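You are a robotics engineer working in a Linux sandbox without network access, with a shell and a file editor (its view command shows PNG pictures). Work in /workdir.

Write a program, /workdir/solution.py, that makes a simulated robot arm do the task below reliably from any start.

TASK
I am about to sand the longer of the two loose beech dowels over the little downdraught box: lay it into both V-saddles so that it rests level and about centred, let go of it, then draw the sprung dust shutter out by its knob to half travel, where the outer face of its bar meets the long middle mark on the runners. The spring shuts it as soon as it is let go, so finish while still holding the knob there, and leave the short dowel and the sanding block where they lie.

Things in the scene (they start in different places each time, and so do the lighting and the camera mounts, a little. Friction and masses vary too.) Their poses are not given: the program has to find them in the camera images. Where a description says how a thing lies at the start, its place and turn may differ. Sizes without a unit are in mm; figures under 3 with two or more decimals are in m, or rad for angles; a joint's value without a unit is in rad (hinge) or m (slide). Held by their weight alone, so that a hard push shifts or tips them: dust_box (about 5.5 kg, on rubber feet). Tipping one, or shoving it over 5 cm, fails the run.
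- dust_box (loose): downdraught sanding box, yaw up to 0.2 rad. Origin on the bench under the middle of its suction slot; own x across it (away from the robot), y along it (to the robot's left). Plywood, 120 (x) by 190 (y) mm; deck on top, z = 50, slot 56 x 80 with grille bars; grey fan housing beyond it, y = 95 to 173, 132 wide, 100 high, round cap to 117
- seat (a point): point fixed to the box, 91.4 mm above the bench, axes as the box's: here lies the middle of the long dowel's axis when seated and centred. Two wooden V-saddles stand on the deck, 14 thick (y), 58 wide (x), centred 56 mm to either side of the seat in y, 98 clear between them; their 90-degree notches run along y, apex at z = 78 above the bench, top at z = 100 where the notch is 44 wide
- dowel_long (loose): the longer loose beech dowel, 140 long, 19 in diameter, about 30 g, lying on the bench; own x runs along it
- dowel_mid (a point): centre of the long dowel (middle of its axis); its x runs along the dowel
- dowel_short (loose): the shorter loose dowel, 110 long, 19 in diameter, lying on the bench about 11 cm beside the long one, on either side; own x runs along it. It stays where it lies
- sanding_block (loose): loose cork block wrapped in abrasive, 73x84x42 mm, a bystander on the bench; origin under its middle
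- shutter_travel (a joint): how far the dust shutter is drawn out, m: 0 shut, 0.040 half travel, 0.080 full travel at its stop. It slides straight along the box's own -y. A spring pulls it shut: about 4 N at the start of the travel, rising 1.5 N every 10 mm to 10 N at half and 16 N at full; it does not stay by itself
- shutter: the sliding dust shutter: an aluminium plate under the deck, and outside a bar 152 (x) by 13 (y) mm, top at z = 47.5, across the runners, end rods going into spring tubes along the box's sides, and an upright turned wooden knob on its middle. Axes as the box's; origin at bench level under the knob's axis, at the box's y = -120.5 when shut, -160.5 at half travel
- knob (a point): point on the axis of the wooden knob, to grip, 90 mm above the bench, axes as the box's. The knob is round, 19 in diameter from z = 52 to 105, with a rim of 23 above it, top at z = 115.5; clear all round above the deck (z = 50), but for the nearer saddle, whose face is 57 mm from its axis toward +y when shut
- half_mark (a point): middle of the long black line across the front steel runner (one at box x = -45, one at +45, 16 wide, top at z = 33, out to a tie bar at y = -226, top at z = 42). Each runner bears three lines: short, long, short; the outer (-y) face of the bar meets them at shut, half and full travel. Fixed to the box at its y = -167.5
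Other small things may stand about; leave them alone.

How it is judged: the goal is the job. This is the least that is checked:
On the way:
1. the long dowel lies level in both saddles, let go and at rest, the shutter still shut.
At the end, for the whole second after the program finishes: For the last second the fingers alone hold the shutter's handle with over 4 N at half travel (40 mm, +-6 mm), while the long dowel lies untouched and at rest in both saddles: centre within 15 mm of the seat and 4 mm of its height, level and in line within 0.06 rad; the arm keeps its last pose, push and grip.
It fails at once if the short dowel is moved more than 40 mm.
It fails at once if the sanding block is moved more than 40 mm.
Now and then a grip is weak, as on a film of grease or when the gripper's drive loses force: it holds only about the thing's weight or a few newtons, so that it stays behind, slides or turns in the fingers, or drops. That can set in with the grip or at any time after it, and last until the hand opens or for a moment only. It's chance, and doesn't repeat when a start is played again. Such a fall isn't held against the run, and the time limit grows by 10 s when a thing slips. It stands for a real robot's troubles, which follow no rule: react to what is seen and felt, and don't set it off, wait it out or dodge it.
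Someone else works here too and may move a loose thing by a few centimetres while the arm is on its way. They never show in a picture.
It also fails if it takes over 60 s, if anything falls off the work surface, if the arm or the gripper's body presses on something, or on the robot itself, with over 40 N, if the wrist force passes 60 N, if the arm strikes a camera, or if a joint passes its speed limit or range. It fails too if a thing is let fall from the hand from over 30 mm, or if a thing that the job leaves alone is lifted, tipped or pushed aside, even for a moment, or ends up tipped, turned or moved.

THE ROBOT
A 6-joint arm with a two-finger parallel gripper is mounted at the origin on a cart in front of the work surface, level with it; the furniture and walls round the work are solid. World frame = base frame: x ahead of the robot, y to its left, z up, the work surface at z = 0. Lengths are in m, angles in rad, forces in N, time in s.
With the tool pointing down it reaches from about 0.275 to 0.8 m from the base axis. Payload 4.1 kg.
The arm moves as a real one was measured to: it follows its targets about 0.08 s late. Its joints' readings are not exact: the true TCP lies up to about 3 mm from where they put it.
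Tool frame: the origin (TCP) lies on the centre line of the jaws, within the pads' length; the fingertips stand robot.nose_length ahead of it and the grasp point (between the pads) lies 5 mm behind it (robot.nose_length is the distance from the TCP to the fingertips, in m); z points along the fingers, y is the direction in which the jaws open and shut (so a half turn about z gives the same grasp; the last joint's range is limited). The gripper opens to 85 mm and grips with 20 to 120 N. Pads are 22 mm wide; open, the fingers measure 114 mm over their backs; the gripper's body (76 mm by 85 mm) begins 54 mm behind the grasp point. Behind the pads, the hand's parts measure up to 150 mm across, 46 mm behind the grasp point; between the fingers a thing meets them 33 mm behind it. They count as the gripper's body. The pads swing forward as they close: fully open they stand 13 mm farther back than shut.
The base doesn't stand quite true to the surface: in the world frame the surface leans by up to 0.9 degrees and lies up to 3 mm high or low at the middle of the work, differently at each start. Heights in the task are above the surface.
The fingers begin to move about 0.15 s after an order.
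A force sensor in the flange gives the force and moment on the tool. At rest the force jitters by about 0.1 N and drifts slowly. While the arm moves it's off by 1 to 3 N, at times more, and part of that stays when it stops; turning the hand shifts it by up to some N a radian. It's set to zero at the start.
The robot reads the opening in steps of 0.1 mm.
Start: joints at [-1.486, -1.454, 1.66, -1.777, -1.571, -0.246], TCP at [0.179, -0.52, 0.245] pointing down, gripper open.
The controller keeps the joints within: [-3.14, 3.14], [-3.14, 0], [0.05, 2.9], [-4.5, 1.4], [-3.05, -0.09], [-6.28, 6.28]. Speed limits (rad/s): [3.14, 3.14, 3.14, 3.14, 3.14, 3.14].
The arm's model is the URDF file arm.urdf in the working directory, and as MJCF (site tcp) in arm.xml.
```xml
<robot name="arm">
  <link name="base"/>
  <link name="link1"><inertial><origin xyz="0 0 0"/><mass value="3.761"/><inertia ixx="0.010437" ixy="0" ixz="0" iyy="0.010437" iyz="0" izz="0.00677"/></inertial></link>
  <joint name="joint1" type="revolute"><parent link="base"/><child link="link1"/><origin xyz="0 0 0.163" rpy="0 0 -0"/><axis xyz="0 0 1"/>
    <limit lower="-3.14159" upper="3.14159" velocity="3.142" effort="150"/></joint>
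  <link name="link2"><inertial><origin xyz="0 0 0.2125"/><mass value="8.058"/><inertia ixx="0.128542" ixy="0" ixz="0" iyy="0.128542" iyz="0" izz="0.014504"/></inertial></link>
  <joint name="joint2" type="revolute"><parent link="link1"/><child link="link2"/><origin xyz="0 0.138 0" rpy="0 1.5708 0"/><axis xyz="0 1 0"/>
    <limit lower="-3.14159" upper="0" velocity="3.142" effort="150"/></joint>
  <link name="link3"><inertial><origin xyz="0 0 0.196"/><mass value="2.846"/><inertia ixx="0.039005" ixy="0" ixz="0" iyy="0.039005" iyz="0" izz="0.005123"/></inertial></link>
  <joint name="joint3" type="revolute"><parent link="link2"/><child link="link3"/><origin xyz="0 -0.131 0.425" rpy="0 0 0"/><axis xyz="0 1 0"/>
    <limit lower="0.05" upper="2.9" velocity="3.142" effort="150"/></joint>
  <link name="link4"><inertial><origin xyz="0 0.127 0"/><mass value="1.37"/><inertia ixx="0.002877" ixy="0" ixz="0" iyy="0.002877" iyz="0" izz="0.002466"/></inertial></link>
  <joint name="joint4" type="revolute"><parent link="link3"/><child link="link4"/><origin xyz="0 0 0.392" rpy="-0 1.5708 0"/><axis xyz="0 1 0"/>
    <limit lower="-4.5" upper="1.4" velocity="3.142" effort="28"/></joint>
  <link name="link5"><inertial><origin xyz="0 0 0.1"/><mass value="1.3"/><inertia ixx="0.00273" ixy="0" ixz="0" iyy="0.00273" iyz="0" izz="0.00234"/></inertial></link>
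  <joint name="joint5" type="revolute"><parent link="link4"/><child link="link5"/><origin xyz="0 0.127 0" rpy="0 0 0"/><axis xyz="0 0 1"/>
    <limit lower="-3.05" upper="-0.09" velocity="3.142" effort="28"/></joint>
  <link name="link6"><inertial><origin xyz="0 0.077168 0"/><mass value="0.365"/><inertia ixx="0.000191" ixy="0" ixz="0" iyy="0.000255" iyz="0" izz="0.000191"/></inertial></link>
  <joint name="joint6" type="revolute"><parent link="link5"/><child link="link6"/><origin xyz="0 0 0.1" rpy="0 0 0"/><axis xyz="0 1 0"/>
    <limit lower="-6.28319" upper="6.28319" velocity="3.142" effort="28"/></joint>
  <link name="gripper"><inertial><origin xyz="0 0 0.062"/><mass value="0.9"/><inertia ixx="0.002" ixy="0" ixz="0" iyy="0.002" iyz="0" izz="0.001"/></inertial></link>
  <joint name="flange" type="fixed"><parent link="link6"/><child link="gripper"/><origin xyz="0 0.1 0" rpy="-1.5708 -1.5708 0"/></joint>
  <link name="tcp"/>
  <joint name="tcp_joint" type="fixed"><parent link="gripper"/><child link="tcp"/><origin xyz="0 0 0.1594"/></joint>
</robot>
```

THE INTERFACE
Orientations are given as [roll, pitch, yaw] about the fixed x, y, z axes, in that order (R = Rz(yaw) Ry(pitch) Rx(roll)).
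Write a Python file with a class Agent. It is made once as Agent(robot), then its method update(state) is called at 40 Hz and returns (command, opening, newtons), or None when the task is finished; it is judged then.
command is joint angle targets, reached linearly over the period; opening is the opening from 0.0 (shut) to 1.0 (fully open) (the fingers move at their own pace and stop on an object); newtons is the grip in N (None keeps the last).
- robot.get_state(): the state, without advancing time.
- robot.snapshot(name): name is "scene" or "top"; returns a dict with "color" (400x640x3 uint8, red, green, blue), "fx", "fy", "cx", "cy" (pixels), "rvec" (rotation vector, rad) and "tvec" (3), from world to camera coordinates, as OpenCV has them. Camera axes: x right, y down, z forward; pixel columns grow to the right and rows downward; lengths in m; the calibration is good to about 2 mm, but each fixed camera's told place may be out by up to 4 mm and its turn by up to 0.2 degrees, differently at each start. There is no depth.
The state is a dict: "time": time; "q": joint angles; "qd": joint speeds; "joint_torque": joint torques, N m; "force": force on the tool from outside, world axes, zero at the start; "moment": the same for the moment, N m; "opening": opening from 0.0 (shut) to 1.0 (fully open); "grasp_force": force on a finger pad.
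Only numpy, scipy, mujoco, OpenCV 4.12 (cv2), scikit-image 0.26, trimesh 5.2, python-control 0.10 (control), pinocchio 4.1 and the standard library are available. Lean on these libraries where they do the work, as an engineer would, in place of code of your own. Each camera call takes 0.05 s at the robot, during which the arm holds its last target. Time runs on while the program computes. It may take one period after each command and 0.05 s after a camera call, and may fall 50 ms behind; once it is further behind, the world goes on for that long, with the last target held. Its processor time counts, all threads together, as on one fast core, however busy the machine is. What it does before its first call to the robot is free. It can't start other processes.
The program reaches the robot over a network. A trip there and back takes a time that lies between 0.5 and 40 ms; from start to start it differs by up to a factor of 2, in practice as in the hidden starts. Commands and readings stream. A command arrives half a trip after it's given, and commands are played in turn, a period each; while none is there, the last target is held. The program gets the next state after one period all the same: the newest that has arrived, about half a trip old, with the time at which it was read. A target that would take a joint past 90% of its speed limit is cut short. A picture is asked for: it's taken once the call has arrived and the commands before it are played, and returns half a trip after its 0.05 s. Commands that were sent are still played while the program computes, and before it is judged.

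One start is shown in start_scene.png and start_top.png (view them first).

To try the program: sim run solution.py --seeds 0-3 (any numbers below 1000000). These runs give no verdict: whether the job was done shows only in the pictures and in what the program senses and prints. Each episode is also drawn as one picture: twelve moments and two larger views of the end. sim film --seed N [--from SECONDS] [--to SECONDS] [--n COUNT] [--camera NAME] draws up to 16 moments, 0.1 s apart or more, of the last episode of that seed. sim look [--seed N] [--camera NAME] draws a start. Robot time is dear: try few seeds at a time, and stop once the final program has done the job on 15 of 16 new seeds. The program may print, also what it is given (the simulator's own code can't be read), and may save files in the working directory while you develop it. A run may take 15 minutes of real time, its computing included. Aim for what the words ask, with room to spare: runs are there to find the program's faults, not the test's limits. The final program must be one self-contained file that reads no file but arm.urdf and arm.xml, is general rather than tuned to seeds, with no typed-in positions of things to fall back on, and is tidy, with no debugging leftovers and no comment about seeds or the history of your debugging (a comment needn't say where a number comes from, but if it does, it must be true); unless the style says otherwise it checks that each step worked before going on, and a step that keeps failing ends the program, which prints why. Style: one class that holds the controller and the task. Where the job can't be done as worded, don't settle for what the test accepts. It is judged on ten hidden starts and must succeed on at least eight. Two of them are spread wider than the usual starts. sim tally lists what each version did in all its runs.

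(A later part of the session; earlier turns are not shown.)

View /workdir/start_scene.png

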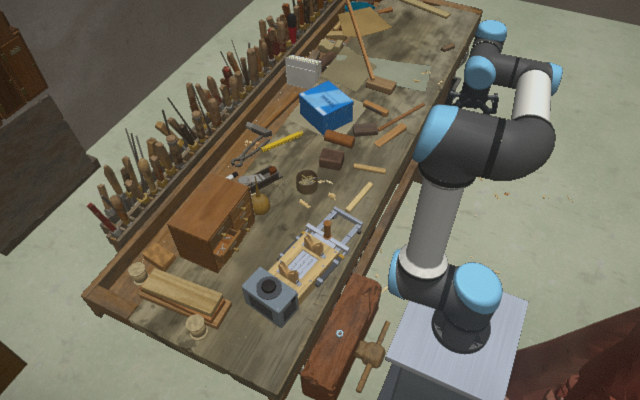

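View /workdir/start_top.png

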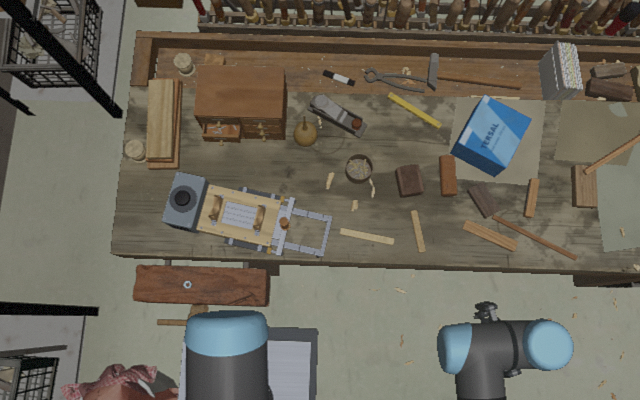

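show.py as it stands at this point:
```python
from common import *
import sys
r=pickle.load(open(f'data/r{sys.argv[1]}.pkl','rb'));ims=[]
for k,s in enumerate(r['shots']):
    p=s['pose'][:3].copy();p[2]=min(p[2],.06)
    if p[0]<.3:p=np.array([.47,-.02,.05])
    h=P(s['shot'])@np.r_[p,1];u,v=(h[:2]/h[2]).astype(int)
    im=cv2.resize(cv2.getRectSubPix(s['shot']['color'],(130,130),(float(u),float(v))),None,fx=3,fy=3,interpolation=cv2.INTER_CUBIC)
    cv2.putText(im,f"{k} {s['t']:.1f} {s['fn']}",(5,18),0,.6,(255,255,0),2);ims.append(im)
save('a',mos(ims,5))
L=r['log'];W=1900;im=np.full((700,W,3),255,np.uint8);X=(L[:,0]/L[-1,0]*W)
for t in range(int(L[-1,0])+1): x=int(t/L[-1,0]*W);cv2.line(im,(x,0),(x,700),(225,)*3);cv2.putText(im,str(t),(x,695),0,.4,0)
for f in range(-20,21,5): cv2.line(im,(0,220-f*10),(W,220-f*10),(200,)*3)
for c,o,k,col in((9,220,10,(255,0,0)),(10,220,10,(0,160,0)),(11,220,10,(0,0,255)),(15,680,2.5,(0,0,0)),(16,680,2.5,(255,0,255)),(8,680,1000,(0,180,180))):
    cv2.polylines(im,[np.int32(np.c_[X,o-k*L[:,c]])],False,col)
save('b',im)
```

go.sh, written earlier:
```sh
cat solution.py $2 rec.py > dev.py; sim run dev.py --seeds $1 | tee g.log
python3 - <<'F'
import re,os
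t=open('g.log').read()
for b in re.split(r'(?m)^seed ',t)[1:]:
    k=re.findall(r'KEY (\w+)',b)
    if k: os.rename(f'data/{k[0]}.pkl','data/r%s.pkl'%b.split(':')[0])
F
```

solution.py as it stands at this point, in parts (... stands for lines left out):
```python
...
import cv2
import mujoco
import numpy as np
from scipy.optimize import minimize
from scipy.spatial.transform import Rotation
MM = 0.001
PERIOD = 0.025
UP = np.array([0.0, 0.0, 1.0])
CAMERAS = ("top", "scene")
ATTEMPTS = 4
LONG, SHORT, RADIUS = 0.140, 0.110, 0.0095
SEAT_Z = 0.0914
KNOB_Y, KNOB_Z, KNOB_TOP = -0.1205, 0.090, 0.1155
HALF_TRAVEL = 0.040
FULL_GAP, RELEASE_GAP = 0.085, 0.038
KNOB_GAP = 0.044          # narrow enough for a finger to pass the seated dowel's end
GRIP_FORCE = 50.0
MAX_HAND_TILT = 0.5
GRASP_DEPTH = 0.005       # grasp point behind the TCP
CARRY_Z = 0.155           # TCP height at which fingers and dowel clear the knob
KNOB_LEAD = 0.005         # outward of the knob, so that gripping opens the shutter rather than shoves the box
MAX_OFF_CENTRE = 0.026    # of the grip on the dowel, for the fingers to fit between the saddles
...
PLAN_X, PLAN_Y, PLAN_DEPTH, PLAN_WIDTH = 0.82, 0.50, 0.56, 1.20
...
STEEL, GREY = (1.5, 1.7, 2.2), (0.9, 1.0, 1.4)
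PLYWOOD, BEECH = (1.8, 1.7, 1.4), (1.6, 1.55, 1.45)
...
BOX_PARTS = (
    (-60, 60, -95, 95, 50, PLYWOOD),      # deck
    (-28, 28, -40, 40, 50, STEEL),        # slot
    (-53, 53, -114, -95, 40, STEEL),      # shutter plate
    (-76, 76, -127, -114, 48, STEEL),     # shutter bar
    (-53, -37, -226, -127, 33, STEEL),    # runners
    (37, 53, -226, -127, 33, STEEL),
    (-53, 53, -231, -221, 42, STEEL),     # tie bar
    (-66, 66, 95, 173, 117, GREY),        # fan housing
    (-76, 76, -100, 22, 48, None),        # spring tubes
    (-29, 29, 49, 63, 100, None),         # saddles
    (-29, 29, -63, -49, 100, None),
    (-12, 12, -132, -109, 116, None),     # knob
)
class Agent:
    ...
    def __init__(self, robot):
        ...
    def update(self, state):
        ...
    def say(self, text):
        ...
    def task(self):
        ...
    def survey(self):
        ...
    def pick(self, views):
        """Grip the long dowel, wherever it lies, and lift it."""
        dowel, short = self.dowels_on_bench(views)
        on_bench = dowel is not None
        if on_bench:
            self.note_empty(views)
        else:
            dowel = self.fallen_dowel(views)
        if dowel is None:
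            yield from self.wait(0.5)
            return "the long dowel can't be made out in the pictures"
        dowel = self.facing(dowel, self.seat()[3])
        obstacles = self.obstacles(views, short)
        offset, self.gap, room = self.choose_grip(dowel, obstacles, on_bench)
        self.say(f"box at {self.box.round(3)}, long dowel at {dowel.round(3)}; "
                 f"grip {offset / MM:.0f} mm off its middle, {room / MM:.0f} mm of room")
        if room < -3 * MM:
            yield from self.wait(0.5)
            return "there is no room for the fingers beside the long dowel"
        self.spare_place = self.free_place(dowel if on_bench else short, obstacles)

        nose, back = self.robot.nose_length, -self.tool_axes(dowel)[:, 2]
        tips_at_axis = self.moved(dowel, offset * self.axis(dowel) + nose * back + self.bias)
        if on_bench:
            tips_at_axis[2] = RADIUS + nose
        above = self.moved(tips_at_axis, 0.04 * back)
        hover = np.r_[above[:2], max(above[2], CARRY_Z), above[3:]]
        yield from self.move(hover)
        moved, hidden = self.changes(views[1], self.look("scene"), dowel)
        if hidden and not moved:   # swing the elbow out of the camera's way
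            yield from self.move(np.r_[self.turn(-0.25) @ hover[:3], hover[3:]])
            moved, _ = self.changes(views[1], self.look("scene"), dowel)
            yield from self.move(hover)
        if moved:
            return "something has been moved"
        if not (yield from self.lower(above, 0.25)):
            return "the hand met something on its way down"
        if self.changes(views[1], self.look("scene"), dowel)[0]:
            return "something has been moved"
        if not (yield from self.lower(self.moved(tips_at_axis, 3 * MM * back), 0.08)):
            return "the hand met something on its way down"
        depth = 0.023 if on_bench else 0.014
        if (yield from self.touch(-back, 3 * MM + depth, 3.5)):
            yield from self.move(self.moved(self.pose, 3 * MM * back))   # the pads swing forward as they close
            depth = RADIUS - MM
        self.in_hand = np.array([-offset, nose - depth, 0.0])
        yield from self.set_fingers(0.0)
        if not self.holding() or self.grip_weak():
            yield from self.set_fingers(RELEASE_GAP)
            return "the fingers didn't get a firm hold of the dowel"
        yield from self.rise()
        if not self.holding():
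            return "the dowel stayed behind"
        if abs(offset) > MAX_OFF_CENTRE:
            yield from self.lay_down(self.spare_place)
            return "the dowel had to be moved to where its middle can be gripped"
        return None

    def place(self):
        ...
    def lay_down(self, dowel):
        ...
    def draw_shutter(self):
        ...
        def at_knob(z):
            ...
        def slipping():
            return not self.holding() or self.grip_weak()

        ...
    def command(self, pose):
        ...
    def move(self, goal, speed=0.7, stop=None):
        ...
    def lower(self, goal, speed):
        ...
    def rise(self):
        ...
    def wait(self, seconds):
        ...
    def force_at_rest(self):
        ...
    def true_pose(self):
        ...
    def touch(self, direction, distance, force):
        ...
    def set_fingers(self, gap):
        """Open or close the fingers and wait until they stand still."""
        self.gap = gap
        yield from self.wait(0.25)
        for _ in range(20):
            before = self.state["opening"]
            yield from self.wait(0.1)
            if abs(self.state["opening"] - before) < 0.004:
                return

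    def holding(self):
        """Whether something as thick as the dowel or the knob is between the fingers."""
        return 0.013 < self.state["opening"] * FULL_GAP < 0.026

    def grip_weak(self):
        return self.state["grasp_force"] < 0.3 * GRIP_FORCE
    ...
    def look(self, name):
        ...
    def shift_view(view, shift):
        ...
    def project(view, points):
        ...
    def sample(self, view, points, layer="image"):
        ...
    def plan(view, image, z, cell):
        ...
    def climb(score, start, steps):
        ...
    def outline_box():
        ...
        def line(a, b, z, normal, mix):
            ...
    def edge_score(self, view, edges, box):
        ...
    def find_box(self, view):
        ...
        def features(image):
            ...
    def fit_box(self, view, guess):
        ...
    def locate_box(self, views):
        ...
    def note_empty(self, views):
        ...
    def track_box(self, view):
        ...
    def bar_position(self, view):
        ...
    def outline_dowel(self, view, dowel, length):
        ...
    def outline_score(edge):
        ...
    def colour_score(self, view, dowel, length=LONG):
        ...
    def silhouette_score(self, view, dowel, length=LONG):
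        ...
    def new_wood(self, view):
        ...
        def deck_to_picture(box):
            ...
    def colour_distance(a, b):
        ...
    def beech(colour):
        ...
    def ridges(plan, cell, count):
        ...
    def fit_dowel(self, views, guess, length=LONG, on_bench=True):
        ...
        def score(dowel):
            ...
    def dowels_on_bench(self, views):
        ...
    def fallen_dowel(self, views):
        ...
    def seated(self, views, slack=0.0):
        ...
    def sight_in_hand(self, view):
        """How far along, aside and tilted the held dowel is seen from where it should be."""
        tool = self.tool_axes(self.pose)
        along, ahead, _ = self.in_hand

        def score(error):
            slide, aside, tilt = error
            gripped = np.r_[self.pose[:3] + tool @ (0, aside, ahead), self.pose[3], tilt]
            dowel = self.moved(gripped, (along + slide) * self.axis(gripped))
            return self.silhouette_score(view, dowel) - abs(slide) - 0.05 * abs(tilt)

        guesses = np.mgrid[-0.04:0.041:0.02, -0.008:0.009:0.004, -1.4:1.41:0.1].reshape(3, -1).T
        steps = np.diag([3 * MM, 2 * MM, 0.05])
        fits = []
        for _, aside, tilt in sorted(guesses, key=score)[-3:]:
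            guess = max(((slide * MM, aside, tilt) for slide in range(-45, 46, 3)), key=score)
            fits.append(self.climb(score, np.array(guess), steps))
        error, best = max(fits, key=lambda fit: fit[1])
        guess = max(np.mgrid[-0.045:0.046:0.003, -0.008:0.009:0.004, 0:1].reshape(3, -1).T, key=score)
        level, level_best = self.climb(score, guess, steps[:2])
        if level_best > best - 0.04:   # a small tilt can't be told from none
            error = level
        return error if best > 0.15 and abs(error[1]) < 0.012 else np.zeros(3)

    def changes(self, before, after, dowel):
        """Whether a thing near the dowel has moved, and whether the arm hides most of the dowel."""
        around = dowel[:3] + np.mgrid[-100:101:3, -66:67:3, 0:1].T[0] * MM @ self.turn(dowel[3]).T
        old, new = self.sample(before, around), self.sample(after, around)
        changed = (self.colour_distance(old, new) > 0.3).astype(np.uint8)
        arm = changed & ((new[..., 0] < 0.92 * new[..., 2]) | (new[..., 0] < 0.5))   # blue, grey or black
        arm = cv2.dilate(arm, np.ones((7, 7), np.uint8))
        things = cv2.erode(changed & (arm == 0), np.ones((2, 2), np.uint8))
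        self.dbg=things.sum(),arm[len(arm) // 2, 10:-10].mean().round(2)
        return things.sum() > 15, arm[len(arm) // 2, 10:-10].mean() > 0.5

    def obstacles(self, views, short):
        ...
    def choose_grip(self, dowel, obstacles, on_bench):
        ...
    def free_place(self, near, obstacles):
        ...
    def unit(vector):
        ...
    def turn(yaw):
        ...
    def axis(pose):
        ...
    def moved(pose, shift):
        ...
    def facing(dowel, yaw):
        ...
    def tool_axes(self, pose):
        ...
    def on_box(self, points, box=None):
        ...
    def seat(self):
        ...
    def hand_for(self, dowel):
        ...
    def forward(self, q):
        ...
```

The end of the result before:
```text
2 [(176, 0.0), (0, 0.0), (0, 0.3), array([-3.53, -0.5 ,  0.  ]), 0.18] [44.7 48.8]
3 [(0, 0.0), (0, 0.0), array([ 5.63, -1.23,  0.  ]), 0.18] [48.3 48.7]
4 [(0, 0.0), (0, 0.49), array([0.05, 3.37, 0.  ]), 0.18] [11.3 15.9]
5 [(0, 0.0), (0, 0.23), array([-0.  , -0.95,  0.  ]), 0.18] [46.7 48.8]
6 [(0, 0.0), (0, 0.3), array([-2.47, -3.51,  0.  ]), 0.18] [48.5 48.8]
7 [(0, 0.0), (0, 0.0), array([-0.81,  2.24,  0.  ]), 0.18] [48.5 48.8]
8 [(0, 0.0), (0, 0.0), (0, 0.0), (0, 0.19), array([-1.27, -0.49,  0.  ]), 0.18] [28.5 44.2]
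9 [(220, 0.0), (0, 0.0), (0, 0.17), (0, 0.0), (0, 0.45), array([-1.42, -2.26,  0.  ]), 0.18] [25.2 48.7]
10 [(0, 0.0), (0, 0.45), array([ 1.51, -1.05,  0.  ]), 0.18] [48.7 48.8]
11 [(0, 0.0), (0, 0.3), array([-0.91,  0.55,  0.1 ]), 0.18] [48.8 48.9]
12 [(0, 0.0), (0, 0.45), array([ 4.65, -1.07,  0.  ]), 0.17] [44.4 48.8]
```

```bash
cd /workdir; python3 show.py 9; cp pics/b.png pics/c.png; python3 show.py 4; python3 -c "
import cv2,numpy as np
cv2.imwrite('pics/b.png',np.vstack([cv2.imread('pics/b.png'),cv2.imread('pics/c.png')]))"
```

View /workdir/pics/b.png

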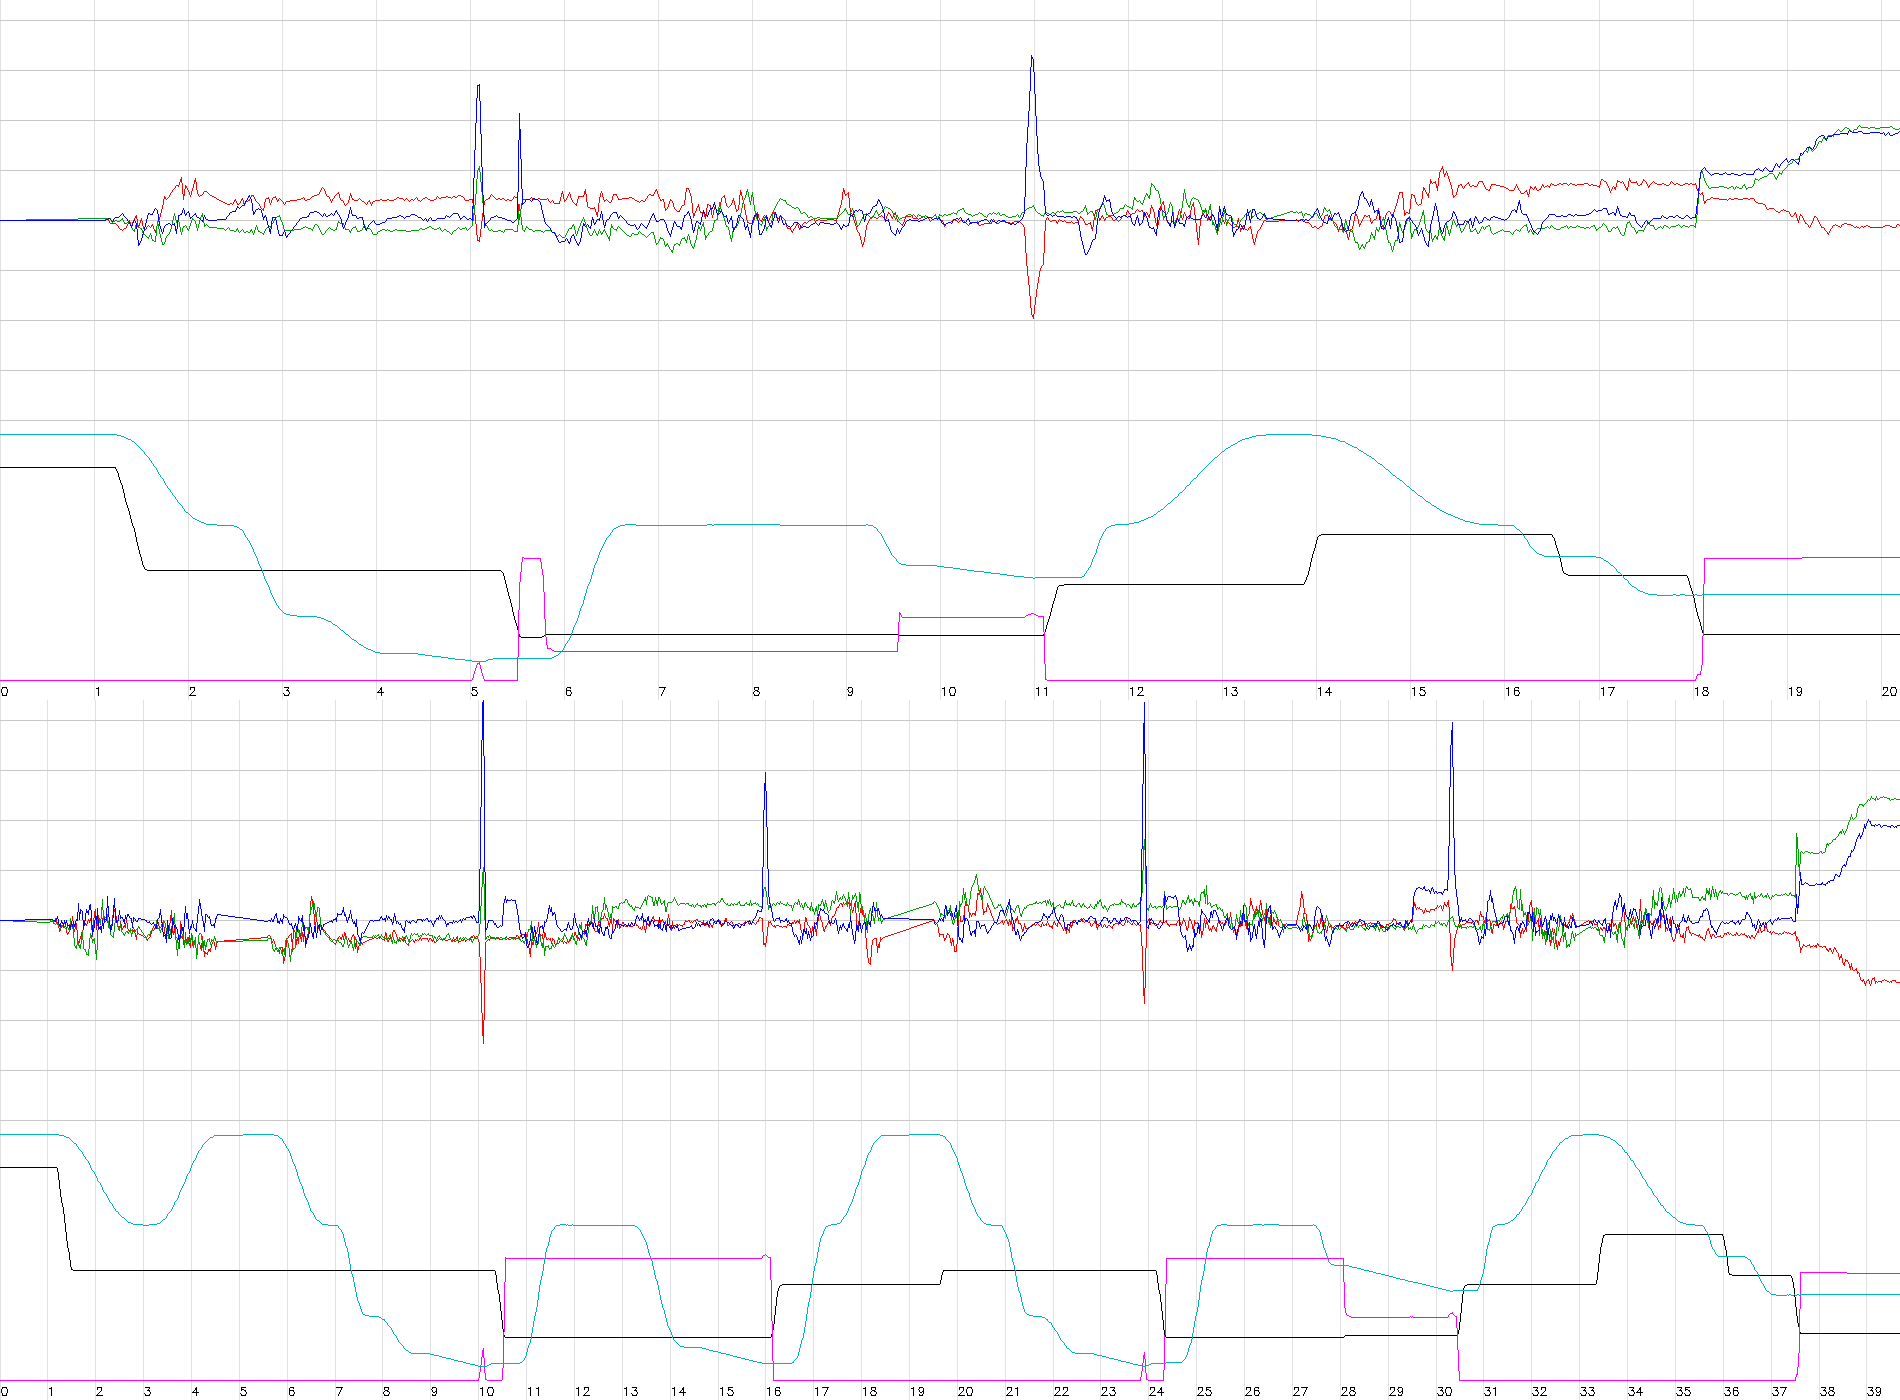

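```bash
cd /workdir; python3 - <<'E'
s=open('solution.py').read()
def rep(a,b):
    global s
    assert a in s,a
    s=s.replace(a,b)
rep('''        if not self.holding() or self.grip_weak():
            yield from self.set_fingers(RELEASE_GAP)
            return "the fingers didn't get a firm hold of the dowel"
        yield from self.rise()
        if not self.holding():
            return "the dowel stayed behind"
''','''        gripped_at = self.pose
        if not (yield from self.move(np.r_[self.pose[:2], hover[2:]], 0.3, lambda: not self.holding(5.0))):
            yield from self.wait(0.15)
            if self.holding():   # weakly: put it back rather than carry it
                yield from self.lower(gripped_at, 0.1)
            yield from self.set_fingers(gap)
            return "the dowel didn't come up firmly held"
''')
rep("offset, self.gap, room =","offset, gap, room =");rep("        nose, back = self","        self.gap = gap\n        nose, back = self")
rep("return not self.holding() or self.grip_weak()","return not self.holding(15.0)")
i=s.index("    def holding");j=s.index("\n    # ---",i)
s=s[:i]+'''    def holding(self, force=0.0):
        """Whether something as thick as the dowel or the knob is gripped, with at least the force."""
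        return 0.013 < self.state["opening"] * FULL_GAP < 0.026 and self.state["grasp_force"] >= force
'''+s[j:]
rep("        self.dbg=things.sum(),arm[len(arm) // 2, 10:-10].mean().round(2)\n","")
rep("if level_best > best - 0.04:   #","if level_best > best - 0.04 or abs(error[2]) < 0.15:   #")
open('solution.py','w').write(s)
T='''
_B=Agent
class Agent(_B):
    n=0;m=0
    def update(s,st):
        o=_B.update(s,st)
        if o is None or s.box is None: return o
        q,g,f=o;y=s.pose[1]-s.box[1];knob=abs(s.pose[3]-s.box[2])<.01 and s.pose[2]<.09
        if (%s) and s.n==0 and s.holding() and not knob: s.n=1;print('INJECT drop',st['time'])
        if 0<s.n<8: s.n+=1;g=.3
        if %s and knob and y<-.145 and s.m==0: s.m=1;print('INJECT knob',st['time'])
        if 0<s.m<14: s.m+=1;g=.8
        return q,g,f
'''
open('iA.py','w').write(T%("s.pose[2]>.15 and y>-.2","False"))
open('iB.py','w').write(T%("s.pose[2]>.15 and y>-.05","False"))
open('iE.py','w').write(T%("s.pose[2]>.022","True"))
open('iC.py','w').write('''
_B=Agent
class Agent(_B):
    n=0
    def lay_down(s,d):
        s.n+=1
        return (yield from _B.lay_down(s,s.moved(d,s.axis(d)*(.026 if s.n==1 else 0))))
''')
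E
bash go.sh 13 iE.py; bash go.sh 14 iA.py; bash go.sh 16 iB.py; bash go.sh 18 iC.py
```

```text
seed 13: ran (43.09 s, 3.05 s of it while the program computed)
  peaks (forces smoothed over 0.04 s; joint_speed as a share of its limit): {'wrist_N': 53.65, 'joint_speed': 0.52}; upsets: ['dowel_long was moved 32 mm at 1.7 s']
  printed:
      0.0 s  box at [0.486 0.032 0.1  ], long dowel at [ 0.526 -0.352  0.014 -1.368 -0.   ]; grip 0 mm off its middle, 13 mm of room
      2.1 s  something has been moved
      3.2 s  box at [0.486 0.032 0.101], long dowel at [ 0.508 -0.378  0.015 -1.371 -0.   ]; grip 0 mm off its middle, 35 mm of room
    INJECT drop 9.2167
     10.7 s  the dowel didn't come up firmly held
     12.4 s  box at [0.486 0.032 0.101], long dowel at [ 0.504 -0.377  0.015 -1.361 -0.   ]; grip 0 mm off its middle, 34 mm of room
     20.9 s  held dowel seen -1.2 mm along, -3.1 mm aside, tilted 0.00
     26.0 s  dowel seen in the saddles, -0.5 mm along, 1.0 mm aside, skew -0.002
     31.1 s  shutter seen at 5.2 mm, hand at 5.0 mm, pull 4.6 N
    INJECT knob 31.7083
     32.4 s  shutter seen at 17.2 mm, hand at 33.2 mm, pull 8.7 N
     33.9 s  the grip on the knob gave way
     35.8 s  dowel seen in the saddles, -0.8 mm along, 1.0 mm aside, skew -0.003
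     40.2 s  shutter seen at 5.0 mm, hand at 5.0 mm, pull 4.5 N
     41.5 s  dowel seen in the saddles, -1.3 mm along, 1.0 mm aside, skew 0.004
     41.8 s  shutter seen at 39.2 mm, hand at 40.0 mm, pull 10.1 N
     41.8 s  done
    KEY 9040d6
seed 13 drawn, picture: /workdir/pics/film_43_13.png
1 run
seed 14: stopped at 46.57 s: the force at the wrist passed 60 N (46.57 s, 6.24 s of it while the program computed)
  peaks (forces smoothed over 0.04 s; joint_speed as a share of its limit): {'wrist_N': 64.82, 'joint_speed': 0.7}
  printed:
      0.0 s  box at [0.455 0.115 0.15 ], long dowel at [ 0.478 -0.215  0.016 -2.203 -0.   ]; grip 0 mm off its middle, 30 mm of room
    INJECT drop 7.7583
      8.7 s  the dowel dropped on the way
     10.7 s  box at [0.455 0.115 0.151], long dowel at [ 0.479 -0.214  0.014 -2.202 -0.013]; grip 0 mm off its middle, 35 mm of room
     18.3 s  the dowel didn't come up firmly held
     20.4 s  box at [0.455 0.115 0.151], long dowel at [ 0.479 -0.214  0.015 -2.197 -0.026]; grip 0 mm off its middle, 34 mm of room
     27.8 s  the dowel didn't come up firmly held
     29.9 s  box at [0.455 0.115 0.15 ], long dowel at [ 0.479 -0.214  0.014 -2.2   -0.015]; grip 0 mm off its middle, 34 mm of room
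     37.3 s  the dowel didn't come up firmly held
     39.4 s  box at [0.455 0.115 0.15 ], long dowel at [ 0.479 -0.214  0.014 -2.205 -0.007]; grip 0 mm off its middle, 34 mm of room
seed 14 drawn, picture: /workdir/pics/film_44_14.png
1 run
seed 16: ran (59.45 s, 8.23 s of it while the program computed)
  peaks (forces smoothed over 0.04 s; joint_speed as a share of its limit): {'wrist_N': 30.04, 'joint_speed': 0.56}; upsets: ['dowel_long was moved 20 mm at 1.7 s']
  printed:
      0.0 s  box at [ 0.474  0.131 -0.057], long dowel at [ 0.507 -0.348  0.016 -1.495 -0.   ]; grip 0 mm off its middle, 10 mm of room
      2.1 s  something has been moved
      3.2 s  box at [ 0.474  0.132 -0.057], long dowel at [ 0.527 -0.353  0.013 -1.502 -0.   ]; grip 40 mm off its middle, 10 mm of room
     12.8 s  the dowel had to be moved to where its middle can be gripped
     14.6 s  box at [ 0.474  0.131 -0.057], long dowel at [ 0.493 -0.371  0.016 -1.627 -0.   ]; grip 0 mm off its middle, 18 mm of room
    INJECT drop 22.425
     23.1 s  the dowel dropped on the way
     25.1 s  box at [ 0.474  0.131 -0.057], long dowel at [ 0.493 -0.37   0.01  -1.637  0.053]; grip 0 mm off its middle, 19 mm of room
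     31.9 s  the dowel didn't come up firmly held
     33.8 s  box at [ 0.474  0.132 -0.057], long dowel at [ 0.493 -0.371  0.009 -1.628  0.056]; grip 0 mm off its middle, 18 mm of room
     40.5 s  the dowel didn't come up firmly held
     42.3 s  box at [ 0.474  0.131 -0.057], long dowel at [ 0.493 -0.371  0.009 -1.634  0.058]; grip 0 mm off its middle, 19 mm of room
     49.0 s  the dowel didn't come up firmly held
     50.9 s  box at [ 0.474  0.132 -0.057], long dowel at [ 0.491 -0.37   0.018 -1.607 -0.056]; grip 0 mm off its middle, 17 mm of room
     58.1 s  the dowel didn't come up firmly held
     58.1 s  giving up: the dowel didn't come up firmly held, 4 times over
    KEY fb893b
seed 16 drawn, picture: /workdir/pics/film_45_16.png
1 run
seed 18: ran (38.03 s, 3.7 s of it while the program computed)
  peaks (forces smoothed over 0.04 s; joint_speed as a share of its limit): {'wrist_N': 13.46, 'joint_speed': 0.67}; upsets: ['dowel_long was moved 35 mm at 1.7 s']
  printed:
      0.0 s  box at [0.448 0.13  0.118], long dowel at [ 0.508 -0.333  0.011 -1.477 -0.   ]; grip 0 mm off its middle, 18 mm of room
      2.0 s  something has been moved
      3.2 s  box at [0.448 0.13  0.118], long dowel at [ 0.517 -0.298  0.017 -1.495 -0.   ]; grip 15 mm off its middle, 10 mm of room
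     11.7 s  held dowel seen 0.8 mm along, 0.3 mm aside, tilted 0.00
     16.5 s  dowel seen in the saddles, -20.8 mm along, -2.6 mm aside, skew 0.078
     16.5 s  box at [0.448 0.13  0.118], long dowel at [ 0.45   0.107  0.088 -1.437  0.258]; grip 0 mm off its middle, 13 mm of room
     25.4 s  held dowel seen -3.7 mm along, 1.9 mm aside, tilted 0.00
     29.8 s  dowel seen in the saddles, -2.2 mm along, 0.1 mm aside, skew -0.001
     35.0 s  shutter seen at 2.8 mm, hand at 5.0 mm, pull 3.9 N
     36.4 s  dowel seen in the saddles, -4.3 mm along, -0.2 mm aside, skew -0.003
     36.7 s  shutter seen at 39.8 mm, hand at 42.2 mm, pull 10.3 N
     36.7 s  done
    KEY 115238
seed 18 drawn, picture: /workdir/pics/film_46_18.png
1 run
```

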